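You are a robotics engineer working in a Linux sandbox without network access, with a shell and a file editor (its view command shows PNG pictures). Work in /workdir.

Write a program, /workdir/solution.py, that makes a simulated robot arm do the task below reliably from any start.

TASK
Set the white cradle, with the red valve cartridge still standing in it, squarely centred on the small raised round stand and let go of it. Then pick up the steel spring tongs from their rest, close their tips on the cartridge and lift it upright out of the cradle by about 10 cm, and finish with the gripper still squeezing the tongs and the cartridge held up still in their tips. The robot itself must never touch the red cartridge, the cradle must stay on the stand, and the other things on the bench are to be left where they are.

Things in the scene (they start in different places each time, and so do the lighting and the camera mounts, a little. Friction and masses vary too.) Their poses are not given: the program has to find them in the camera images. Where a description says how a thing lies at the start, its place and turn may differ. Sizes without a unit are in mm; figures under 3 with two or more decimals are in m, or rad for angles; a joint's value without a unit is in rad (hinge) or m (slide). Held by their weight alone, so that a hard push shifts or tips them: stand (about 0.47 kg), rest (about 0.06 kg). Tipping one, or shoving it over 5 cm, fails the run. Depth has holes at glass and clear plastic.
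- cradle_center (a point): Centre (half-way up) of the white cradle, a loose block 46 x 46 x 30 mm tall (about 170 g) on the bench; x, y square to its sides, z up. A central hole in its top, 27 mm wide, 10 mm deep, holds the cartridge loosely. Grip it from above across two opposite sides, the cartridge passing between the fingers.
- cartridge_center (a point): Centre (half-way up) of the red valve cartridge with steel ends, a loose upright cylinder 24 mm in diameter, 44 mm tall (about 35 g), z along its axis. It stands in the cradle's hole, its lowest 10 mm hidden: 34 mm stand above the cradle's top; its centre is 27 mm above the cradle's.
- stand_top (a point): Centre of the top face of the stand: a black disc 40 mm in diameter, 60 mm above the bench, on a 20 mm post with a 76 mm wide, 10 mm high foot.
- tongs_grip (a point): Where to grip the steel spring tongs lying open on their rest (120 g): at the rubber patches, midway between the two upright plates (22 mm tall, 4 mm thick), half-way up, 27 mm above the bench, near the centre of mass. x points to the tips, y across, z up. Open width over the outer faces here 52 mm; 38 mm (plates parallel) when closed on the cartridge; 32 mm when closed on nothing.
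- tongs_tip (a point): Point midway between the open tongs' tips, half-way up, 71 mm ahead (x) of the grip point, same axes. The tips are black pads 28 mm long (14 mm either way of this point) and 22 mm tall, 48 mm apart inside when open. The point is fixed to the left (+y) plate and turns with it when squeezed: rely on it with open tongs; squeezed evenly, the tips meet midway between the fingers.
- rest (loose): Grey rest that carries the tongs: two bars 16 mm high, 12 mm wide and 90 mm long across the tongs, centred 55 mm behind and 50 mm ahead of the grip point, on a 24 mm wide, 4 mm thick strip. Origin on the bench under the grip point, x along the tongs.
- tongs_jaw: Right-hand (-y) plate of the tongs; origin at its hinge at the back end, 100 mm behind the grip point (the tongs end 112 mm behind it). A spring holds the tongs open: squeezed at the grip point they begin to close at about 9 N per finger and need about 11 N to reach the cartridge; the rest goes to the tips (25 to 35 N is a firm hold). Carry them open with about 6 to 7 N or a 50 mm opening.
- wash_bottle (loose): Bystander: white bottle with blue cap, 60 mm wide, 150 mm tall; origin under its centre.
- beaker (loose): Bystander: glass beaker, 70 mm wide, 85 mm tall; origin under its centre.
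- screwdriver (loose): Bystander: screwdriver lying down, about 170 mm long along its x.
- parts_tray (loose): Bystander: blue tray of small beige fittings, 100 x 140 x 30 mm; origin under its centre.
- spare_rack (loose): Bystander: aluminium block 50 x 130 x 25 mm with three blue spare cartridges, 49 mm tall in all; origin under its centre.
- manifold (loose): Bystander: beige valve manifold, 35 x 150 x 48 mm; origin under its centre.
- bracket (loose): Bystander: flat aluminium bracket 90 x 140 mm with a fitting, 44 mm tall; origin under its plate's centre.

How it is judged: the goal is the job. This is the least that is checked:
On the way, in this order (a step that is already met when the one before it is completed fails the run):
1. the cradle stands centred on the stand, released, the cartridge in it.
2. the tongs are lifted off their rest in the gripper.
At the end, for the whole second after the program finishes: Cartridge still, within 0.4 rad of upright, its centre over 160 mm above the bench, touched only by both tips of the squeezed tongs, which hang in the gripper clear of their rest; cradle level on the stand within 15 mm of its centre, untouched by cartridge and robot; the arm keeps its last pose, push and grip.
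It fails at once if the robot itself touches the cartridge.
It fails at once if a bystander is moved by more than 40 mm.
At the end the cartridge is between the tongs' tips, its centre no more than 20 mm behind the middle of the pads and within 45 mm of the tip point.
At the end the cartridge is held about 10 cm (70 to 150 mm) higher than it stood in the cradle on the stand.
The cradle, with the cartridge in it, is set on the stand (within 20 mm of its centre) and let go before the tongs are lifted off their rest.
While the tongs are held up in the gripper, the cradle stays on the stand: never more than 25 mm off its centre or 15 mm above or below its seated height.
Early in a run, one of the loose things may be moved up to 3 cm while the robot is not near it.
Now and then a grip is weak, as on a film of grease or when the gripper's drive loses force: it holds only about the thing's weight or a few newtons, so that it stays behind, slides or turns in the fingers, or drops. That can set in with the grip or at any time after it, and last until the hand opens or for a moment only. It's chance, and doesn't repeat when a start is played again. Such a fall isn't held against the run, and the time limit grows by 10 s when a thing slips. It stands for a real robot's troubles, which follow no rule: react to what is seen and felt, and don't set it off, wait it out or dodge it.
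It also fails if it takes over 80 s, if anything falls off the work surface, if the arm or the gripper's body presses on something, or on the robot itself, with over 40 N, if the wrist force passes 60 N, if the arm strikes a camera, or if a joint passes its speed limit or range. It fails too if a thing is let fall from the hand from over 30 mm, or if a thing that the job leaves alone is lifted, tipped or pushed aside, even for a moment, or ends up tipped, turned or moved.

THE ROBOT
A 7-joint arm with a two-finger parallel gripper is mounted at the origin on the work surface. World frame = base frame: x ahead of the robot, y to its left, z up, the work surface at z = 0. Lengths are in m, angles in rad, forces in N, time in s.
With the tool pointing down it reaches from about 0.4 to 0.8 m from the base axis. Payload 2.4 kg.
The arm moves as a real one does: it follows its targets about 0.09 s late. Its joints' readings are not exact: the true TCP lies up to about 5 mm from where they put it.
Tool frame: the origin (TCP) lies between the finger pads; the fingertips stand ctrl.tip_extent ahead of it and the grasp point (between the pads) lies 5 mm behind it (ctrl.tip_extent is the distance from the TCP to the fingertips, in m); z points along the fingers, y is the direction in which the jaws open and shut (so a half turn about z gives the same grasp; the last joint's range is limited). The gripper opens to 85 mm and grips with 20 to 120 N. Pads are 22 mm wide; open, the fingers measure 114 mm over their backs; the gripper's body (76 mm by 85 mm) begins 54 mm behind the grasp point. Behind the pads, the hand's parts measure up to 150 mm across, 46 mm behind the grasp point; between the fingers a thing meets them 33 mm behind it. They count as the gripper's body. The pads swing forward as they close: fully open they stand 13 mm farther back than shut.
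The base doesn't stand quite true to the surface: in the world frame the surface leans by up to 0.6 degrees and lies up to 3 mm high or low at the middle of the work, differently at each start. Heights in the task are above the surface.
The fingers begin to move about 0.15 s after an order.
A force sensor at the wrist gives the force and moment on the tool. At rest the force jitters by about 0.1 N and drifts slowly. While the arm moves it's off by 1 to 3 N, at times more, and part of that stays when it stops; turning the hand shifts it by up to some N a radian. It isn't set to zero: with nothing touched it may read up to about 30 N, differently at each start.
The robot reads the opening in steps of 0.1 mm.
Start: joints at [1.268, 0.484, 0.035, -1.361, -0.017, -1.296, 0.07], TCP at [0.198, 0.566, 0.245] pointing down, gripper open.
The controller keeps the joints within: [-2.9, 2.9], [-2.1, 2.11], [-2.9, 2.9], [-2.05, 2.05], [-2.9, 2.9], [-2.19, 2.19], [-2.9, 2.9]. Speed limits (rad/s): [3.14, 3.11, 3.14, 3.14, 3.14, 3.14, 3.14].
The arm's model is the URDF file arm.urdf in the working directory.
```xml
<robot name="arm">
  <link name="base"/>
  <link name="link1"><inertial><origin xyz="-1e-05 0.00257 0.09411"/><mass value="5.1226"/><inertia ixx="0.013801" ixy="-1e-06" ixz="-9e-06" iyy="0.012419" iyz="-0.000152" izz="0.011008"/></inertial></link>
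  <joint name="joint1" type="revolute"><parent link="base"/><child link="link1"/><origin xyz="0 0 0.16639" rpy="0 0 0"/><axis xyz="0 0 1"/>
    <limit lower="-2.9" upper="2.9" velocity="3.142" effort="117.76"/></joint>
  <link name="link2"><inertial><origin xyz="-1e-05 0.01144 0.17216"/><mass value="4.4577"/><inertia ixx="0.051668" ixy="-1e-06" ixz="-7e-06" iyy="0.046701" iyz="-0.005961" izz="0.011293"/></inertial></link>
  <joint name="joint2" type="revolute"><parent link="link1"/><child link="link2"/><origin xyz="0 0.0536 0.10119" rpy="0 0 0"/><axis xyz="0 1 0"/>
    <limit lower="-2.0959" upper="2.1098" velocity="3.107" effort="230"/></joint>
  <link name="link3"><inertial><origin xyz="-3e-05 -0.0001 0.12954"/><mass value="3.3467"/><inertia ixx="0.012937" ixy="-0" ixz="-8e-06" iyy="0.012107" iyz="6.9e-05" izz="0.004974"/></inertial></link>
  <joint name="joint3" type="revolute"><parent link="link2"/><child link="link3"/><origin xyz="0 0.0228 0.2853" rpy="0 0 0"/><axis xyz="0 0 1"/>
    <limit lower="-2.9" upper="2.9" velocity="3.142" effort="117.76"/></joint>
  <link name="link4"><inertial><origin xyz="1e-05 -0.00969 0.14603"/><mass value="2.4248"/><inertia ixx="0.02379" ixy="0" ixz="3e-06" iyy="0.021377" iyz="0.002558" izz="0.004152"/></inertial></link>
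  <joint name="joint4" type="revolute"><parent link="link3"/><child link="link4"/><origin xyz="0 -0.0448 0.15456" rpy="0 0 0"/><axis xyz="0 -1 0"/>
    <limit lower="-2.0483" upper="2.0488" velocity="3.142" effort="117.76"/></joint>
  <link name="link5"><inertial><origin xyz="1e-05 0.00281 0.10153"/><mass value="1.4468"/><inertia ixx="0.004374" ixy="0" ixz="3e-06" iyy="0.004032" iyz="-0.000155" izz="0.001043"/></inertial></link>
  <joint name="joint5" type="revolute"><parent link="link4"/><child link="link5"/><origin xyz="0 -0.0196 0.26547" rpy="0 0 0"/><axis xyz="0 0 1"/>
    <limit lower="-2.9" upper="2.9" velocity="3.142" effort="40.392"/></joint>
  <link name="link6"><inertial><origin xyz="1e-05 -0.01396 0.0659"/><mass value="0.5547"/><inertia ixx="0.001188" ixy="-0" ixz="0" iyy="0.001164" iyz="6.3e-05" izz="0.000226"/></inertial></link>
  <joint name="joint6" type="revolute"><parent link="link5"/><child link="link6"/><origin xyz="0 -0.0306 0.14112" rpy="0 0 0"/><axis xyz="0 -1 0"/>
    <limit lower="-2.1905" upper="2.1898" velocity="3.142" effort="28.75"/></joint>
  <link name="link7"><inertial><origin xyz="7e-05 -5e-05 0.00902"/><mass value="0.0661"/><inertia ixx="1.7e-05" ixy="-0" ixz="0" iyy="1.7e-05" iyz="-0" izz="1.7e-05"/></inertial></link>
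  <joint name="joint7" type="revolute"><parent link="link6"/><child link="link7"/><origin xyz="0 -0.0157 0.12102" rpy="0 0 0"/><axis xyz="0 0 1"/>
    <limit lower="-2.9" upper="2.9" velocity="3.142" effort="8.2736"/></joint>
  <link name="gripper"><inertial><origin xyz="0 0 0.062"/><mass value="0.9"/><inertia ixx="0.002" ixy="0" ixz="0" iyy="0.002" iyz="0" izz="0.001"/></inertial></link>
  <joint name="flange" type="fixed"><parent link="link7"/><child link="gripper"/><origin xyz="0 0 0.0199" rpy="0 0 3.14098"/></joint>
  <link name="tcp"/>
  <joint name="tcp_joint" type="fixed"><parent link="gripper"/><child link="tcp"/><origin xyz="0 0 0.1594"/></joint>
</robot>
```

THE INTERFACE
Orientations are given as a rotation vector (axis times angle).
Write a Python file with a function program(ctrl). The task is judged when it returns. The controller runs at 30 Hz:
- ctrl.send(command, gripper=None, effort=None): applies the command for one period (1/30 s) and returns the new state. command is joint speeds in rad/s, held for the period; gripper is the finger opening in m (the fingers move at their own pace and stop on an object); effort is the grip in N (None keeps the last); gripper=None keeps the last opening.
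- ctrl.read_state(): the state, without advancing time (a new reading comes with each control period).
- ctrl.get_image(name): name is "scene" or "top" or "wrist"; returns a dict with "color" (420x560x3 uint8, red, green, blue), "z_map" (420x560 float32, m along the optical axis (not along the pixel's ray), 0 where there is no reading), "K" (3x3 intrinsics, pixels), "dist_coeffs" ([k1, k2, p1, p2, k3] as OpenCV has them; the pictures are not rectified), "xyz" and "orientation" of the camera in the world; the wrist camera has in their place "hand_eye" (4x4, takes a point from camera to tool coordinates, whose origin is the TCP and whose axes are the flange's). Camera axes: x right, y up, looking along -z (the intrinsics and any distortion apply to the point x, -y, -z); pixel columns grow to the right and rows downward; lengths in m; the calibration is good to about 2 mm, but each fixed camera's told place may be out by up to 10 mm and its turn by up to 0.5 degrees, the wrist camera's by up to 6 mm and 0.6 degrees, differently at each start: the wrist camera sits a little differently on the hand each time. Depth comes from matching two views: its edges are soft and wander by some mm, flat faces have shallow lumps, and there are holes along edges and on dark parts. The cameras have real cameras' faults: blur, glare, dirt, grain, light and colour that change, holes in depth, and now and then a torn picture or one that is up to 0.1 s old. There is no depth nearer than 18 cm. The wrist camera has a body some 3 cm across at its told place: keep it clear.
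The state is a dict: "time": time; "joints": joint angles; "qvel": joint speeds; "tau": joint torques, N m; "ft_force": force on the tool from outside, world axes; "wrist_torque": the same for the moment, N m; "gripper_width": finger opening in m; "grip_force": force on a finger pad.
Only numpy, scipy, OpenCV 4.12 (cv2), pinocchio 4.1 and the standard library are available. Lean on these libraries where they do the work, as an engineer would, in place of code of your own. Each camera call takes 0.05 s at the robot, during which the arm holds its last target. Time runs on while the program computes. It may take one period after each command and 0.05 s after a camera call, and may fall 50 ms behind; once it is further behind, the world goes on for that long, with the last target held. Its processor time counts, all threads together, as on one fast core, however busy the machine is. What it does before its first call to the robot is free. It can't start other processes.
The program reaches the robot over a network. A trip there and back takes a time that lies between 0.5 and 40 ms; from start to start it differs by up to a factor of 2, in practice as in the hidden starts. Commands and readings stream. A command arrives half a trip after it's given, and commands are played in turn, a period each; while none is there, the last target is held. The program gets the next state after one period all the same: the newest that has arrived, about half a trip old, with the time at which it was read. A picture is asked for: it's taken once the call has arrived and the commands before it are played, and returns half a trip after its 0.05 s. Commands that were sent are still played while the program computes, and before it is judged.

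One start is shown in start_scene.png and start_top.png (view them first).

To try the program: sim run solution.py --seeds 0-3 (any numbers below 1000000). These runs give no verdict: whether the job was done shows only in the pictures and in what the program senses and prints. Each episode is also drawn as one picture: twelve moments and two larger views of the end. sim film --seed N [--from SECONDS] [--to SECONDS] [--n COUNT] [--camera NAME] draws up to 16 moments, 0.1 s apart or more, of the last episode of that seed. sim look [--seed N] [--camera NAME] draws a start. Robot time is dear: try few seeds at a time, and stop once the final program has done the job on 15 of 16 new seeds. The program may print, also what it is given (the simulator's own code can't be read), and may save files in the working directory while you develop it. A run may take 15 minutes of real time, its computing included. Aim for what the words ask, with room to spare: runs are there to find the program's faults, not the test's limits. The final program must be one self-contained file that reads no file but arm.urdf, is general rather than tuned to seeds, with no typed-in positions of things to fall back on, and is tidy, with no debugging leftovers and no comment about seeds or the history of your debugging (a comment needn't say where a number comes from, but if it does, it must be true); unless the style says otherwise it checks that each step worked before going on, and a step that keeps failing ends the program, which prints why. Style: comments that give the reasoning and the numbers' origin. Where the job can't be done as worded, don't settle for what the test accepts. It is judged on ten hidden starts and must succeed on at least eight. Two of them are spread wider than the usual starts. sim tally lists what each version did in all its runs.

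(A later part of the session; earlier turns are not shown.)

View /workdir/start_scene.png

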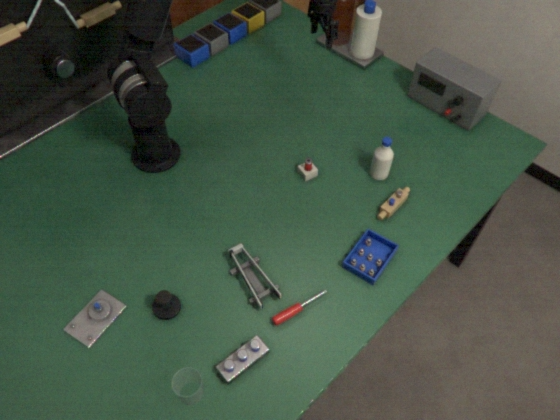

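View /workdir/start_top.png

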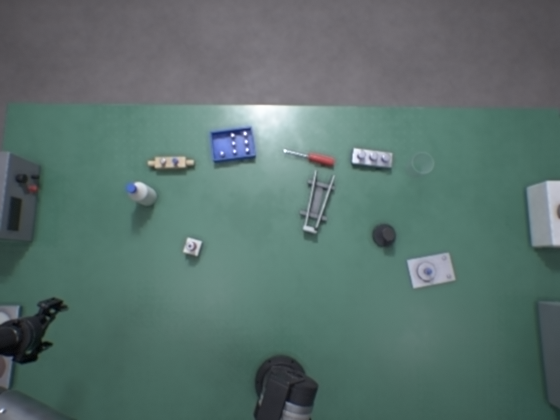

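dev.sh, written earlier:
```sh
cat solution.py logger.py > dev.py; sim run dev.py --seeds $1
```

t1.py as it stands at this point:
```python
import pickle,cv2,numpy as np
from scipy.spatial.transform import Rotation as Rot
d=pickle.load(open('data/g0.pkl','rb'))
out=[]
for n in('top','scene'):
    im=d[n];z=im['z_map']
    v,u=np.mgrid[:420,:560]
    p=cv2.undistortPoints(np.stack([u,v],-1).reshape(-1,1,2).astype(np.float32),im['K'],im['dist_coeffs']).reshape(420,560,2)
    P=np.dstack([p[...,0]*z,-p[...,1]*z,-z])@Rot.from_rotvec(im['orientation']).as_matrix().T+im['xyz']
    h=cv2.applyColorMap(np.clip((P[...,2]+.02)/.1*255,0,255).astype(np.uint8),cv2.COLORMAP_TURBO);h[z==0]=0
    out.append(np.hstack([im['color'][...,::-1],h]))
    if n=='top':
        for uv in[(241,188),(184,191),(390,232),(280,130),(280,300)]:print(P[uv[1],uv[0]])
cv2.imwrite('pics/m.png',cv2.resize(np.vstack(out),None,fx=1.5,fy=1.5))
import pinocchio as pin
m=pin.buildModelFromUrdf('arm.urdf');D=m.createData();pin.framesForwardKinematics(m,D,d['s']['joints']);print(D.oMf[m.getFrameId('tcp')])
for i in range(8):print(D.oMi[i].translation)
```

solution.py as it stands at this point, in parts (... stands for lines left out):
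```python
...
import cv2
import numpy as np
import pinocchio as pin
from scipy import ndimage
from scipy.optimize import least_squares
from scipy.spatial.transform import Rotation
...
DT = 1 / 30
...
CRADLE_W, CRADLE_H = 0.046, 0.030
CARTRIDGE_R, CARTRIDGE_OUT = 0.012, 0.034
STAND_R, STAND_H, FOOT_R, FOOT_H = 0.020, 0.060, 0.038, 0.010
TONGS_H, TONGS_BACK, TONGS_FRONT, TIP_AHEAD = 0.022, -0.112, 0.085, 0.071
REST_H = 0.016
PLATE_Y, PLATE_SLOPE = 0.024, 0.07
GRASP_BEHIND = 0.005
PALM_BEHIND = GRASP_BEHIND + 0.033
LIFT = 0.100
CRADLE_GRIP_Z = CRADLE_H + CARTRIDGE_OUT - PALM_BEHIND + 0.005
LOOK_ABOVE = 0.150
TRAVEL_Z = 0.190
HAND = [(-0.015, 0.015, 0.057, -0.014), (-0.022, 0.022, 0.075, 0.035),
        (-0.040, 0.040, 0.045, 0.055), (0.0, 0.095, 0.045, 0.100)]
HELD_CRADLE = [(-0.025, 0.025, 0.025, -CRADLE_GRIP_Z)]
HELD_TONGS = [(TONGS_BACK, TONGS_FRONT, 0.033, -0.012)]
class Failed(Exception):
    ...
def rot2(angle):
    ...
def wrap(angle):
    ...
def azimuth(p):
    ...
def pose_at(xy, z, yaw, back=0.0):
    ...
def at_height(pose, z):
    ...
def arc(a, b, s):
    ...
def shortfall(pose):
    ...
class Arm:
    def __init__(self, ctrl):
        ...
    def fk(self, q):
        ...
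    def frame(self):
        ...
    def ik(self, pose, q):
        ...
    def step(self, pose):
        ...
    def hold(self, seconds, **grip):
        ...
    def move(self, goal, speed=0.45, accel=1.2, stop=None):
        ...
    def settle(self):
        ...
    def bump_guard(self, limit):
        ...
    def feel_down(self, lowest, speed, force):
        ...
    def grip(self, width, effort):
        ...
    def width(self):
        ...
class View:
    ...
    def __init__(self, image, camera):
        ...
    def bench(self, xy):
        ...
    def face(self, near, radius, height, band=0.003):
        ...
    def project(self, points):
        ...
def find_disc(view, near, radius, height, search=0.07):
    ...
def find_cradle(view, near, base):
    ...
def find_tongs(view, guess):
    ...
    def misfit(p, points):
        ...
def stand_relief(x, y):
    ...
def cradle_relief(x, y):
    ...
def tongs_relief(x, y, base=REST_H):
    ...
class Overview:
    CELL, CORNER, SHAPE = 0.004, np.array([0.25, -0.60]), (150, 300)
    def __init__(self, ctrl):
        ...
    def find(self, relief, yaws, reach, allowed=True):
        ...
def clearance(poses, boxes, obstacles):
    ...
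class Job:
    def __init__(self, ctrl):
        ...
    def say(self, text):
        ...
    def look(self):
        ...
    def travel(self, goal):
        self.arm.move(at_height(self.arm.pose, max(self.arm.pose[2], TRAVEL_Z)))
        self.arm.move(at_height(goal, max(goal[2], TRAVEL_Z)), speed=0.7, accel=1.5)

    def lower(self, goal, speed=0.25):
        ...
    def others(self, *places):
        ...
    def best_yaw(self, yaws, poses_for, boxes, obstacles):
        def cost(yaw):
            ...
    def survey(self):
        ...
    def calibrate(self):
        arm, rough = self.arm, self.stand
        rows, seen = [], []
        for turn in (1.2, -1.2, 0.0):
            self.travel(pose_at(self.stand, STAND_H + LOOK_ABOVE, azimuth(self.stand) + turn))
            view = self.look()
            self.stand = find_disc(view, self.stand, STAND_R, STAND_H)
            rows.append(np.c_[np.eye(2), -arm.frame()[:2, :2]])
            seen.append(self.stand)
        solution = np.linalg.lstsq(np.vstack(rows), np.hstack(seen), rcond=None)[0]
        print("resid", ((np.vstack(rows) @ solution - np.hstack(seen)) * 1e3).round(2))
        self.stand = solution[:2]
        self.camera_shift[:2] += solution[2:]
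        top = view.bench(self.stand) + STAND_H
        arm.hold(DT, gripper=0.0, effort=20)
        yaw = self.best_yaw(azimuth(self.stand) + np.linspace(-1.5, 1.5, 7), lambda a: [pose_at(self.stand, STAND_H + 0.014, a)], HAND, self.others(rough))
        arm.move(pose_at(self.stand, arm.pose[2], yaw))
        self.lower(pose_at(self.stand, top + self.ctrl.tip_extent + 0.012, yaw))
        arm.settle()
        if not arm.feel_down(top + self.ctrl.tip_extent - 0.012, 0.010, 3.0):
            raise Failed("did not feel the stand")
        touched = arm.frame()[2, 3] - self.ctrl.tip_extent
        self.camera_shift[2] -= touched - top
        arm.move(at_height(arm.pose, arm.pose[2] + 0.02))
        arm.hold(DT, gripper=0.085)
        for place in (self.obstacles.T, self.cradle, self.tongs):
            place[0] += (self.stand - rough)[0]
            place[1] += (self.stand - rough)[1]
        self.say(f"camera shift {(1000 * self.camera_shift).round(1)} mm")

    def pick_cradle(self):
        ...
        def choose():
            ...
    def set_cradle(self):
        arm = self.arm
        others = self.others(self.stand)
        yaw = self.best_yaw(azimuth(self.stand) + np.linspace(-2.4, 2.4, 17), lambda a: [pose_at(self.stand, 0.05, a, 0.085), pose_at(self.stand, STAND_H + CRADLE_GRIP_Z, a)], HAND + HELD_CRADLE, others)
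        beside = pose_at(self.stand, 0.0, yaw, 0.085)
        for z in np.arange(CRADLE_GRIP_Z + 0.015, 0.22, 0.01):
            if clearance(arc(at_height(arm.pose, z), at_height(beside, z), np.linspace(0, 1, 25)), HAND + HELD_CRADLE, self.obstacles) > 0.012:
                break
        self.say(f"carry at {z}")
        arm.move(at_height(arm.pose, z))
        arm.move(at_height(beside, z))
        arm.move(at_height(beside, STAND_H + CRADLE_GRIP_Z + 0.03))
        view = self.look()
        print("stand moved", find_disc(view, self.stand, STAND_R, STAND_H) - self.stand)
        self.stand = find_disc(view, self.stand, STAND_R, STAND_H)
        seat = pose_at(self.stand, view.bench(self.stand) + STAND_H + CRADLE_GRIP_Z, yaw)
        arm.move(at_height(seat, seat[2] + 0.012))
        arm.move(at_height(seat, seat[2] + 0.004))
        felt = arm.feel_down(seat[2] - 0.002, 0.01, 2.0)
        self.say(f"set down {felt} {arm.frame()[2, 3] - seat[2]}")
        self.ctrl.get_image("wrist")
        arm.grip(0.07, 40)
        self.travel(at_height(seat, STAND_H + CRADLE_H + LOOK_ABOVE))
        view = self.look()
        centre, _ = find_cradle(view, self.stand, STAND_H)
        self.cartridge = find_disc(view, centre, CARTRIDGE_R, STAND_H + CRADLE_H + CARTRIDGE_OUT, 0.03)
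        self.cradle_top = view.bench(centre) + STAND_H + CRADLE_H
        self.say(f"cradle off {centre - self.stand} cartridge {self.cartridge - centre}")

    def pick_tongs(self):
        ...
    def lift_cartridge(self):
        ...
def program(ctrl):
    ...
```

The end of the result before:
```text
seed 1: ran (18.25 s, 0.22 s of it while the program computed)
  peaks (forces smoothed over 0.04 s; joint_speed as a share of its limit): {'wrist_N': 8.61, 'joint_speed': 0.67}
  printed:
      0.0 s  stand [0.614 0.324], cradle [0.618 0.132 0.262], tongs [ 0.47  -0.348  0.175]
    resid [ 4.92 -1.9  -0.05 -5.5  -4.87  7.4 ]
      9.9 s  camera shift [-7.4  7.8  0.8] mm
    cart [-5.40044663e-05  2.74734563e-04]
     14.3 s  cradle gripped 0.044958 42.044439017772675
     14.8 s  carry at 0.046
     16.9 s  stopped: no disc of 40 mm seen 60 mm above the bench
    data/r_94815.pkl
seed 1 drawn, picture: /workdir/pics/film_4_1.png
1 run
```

```bash
cd /workdir; cat > show.py <<'E'
import pickle,sys,cv2,numpy as np
I,S=pickle.load(open(sys.argv[1],'rb'))
idx=eval(sys.argv[2]) if len(sys.argv)>2 else range(len(I))
dep=len(sys.argv)>3
out=[]
for i in idx:
    n,im,s=I[i];c=im['color'][...,::-1].copy();cv2.putText(c,'%d t=%.1f w=%.1f f=%.1f'%(i,s['time'],s['gripper_width']*1e3,s['grip_force']),(5,20),0,.6,(0,255,255),2);out.append(c)
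    if dep:
        z=im['z_map'];h=cv2.applyColorMap(np.clip((z-.17)/.2*255,0,255).astype(np.uint8),cv2.COLORMAP_TURBO);h[z==0]=0;out.append(h)
while len(out)%4:out.append(out[0]*0)
cv2.imwrite('pics/m.png',np.vstack([np.hstack(out[i:i+4]) for i in range(0,len(out),4)]))
E
python show.py data/r_94815.pkl "range(1,8)" d
```

View /workdir/pics/m.png

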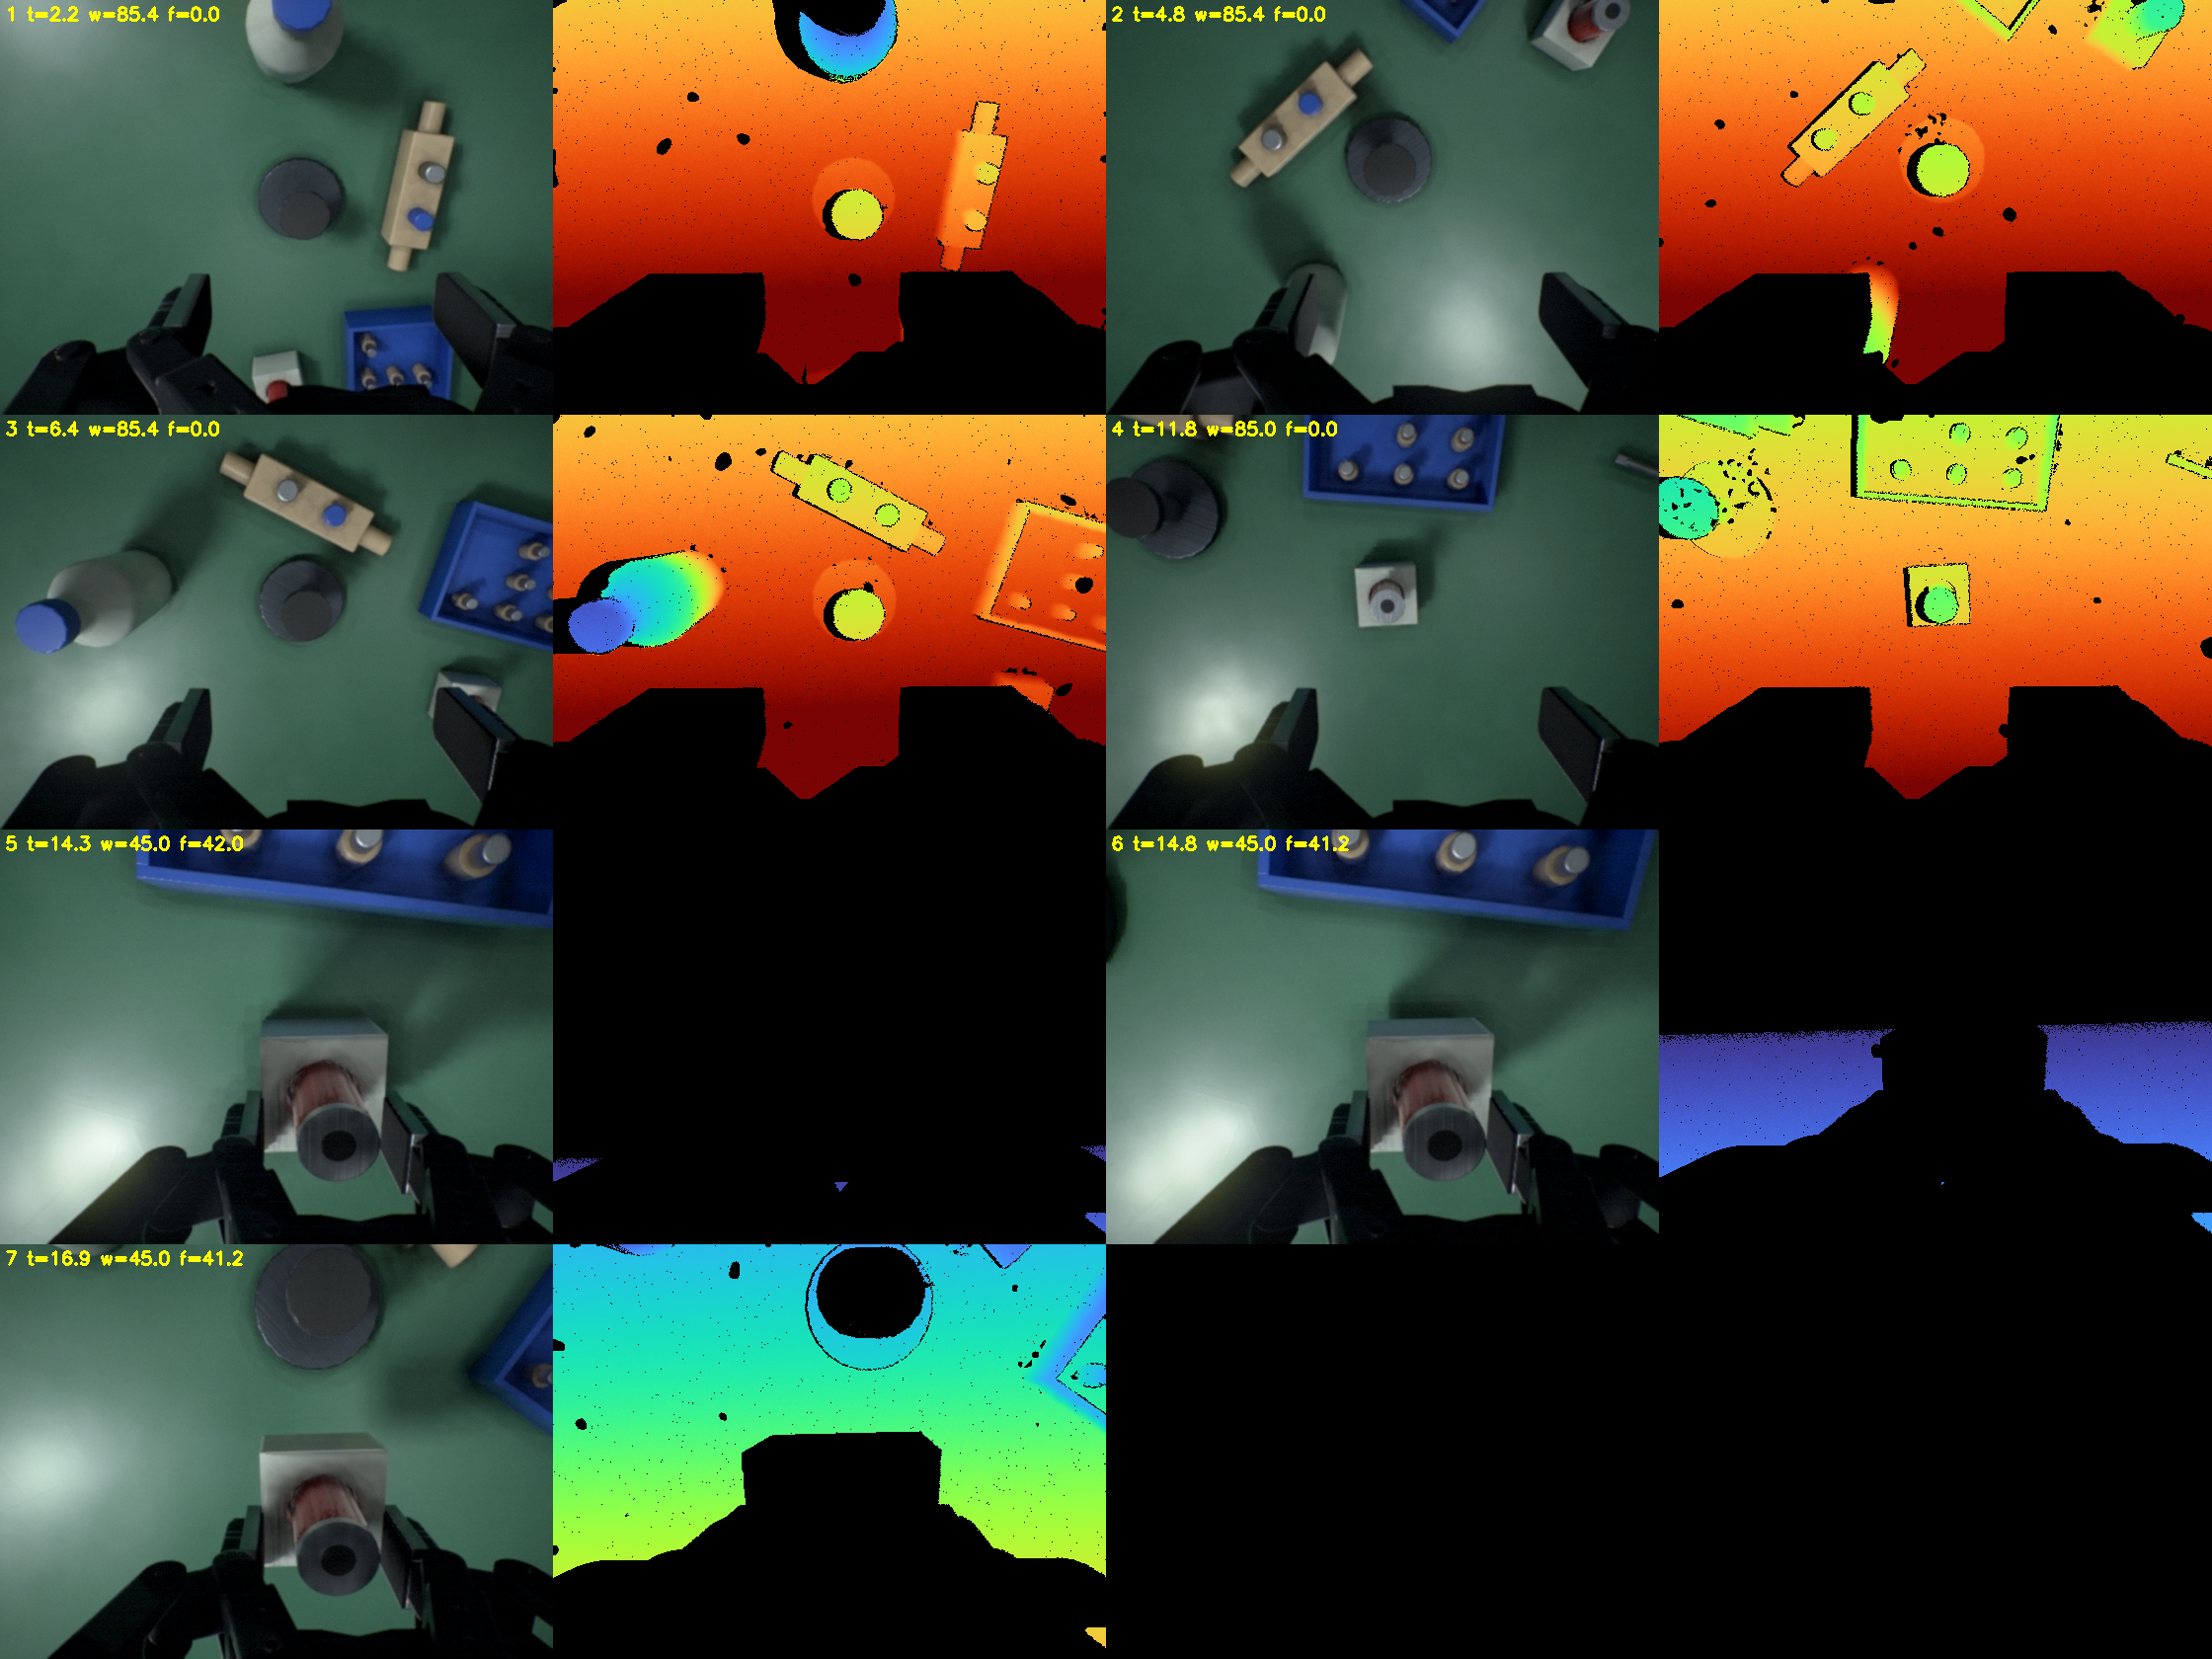

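```bash
cd /workdir; python - <<'E'
s=open('solution.py').read()
a=s.index("        for turn in (1.2, -1.2, 0.0):");b=s.index("        self.stand = solution[:2]")
s=s[:a]+'''        for turn in (1.2, 0.0, -1.2, 0.0, 1.2, 0.0):
            self.travel(pose_at(self.stand, STAND_H + LOOK_ABOVE, azimuth(self.stand) + turn))
            view = self.look()
            self.stand = find_disc(view, self.stand, STAND_R, STAND_H)
            rows = rows[-2:] + [np.c_[np.eye(2), -arm.frame()[:2, :2]]]
            seen = seen[-2:] + [self.stand]
            solution = np.linalg.lstsq(np.vstack(rows), np.hstack(seen), rcond=None)[0]
            print("resid", ((np.vstack(rows) @ solution - np.hstack(seen)) * 1e3).round(2))
            if len(seen) == 3 and abs(np.vstack(rows) @ solution - np.hstack(seen)).max() < 0.001:
                break
'''+s[b:]
s=s.replace("0.085), pose_at","0.075), pose_at").replace("yaw, 0.085)","yaw, 0.075)").replace("CRADLE_GRIP_Z + 0.03))","CRADLE_GRIP_Z + 0.016))")
s=s.replace('''find_disc(view, self.stand, STAND_R, STAND_H) - self.stand)
        self.stand = find_disc(view, self.stand, STAND_R, STAND_H)''','''find_disc(view, self.stand, FOOT_R, FOOT_H) - self.stand)
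        self.stand = find_disc(view, self.stand, FOOT_R, FOOT_H)''')
s=s.replace("        self.arm.move(at_height(self.arm.pose, max(self.arm.pose[2], TRAVEL_Z)))","        if self.arm.pose[2] < TRAVEL_Z:\n            self.arm.move(at_height(self.arm.pose, TRAVEL_Z))")
open('solution.py','w').write(s)
E
sh dev.sh 1-2
```

```text
seed 1: ran (33.82 s, 0.23 s of it while the program computed)
  peaks (forces smoothed over 0.04 s; joint_speed as a share of its limit): {'wrist_N': 13.74, 'joint_speed': 0.66}
  printed:
      0.0 s  stand [0.614 0.324], cradle [0.618 0.132 0.262], tongs [ 0.47  -0.348  0.175]
    resid [0. 0.]
    resid [ 0.  0.  0. -0.]
    resid [ 4.85 -2.05 -4.59  7.3  -0.26 -5.25]
    resid [ 0.2  -0.06  0.   -0.   -0.2   0.06]
      9.6 s  camera shift [3.  2.4 0.7] mm
    cart [ 0.0004172  -0.00025633]
     14.0 s  cradle gripped 0.04484 42.78804715722799
     14.6 s  carry at 0.046
    stand moved [ 0.00074733 -0.00039193]
     18.0 s  set down True 0.0002838407668574877
     20.0 s  cradle off [-8.28716711e-05  1.16884237e-03] cartridge [ 0.00010681 -0.00029343]
    tongs fit 0.19358053947302878 0.0008470780828930501 0.037884068
     24.4 s  tongs gripped 0.049206 10.046637437772006
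     30.1 s  squeezed 0.037642 32.74934389279224
     32.3 s  lifted 0.037642 32.7475739212241
    data/r_94815.pkl
seed 2: ran (31.48 s, 0.21 s of it while the program computed)
  peaks (forces smoothed over 0.04 s; joint_speed as a share of its limit): {'wrist_N': 12.24, 'joint_speed': 0.66}
  printed:
      0.0 s  stand [0.59  0.008], cradle [ 0.578 -0.272  1.309], tongs [ 0.546  0.256 -0.   ]
    resid [ 0. -0.]
    resid [-0. -0. -0.  0.]
    resid [ 0.21  0.15 -0.43 -0.    0.21 -0.14]
      8.5 s  camera shift [ 5.2 -3.1 -2.1] mm
    cart [ 0.00015929 -0.00017203]
     13.2 s  cradle gripped 0.04484 43.28966550529003
     13.8 s  carry at 0.116
    stand moved [-3.78590065e-04  2.86046746e-05]
     18.2 s  set down True -0.00024629870728631875
     20.2 s  cradle off [ 0.00058061 -0.00059257] cartridge [-0.00017836  0.00014837]
    tongs fit 0.19426481404663015 0.0007774572739257453 0.03781217
     23.6 s  tongs gripped 0.049206 9.808541152160615
     27.7 s  squeezed 0.037877999999999995 32.779676131904125
     29.9 s  lifted 0.037877999999999995 32.76351984590292
    data/r_14399.pkl
seed 1 drawn, picture: /workdir/pics/film_6_1.png
seed 2 drawn, picture: /workdir/pics/film_6_2.png
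2 run
```

View /workdir/pics/film_6_1.png

```bash
cd /workdir; python show.py data/r_14399.pkl "range(7,19)"; cp pics/m.png pics/m2.png;  python show.py data/r_94815.pkl "range(12,20)" d
```

View /workdir/pics/m.png

View /workdir/pics/m2.png

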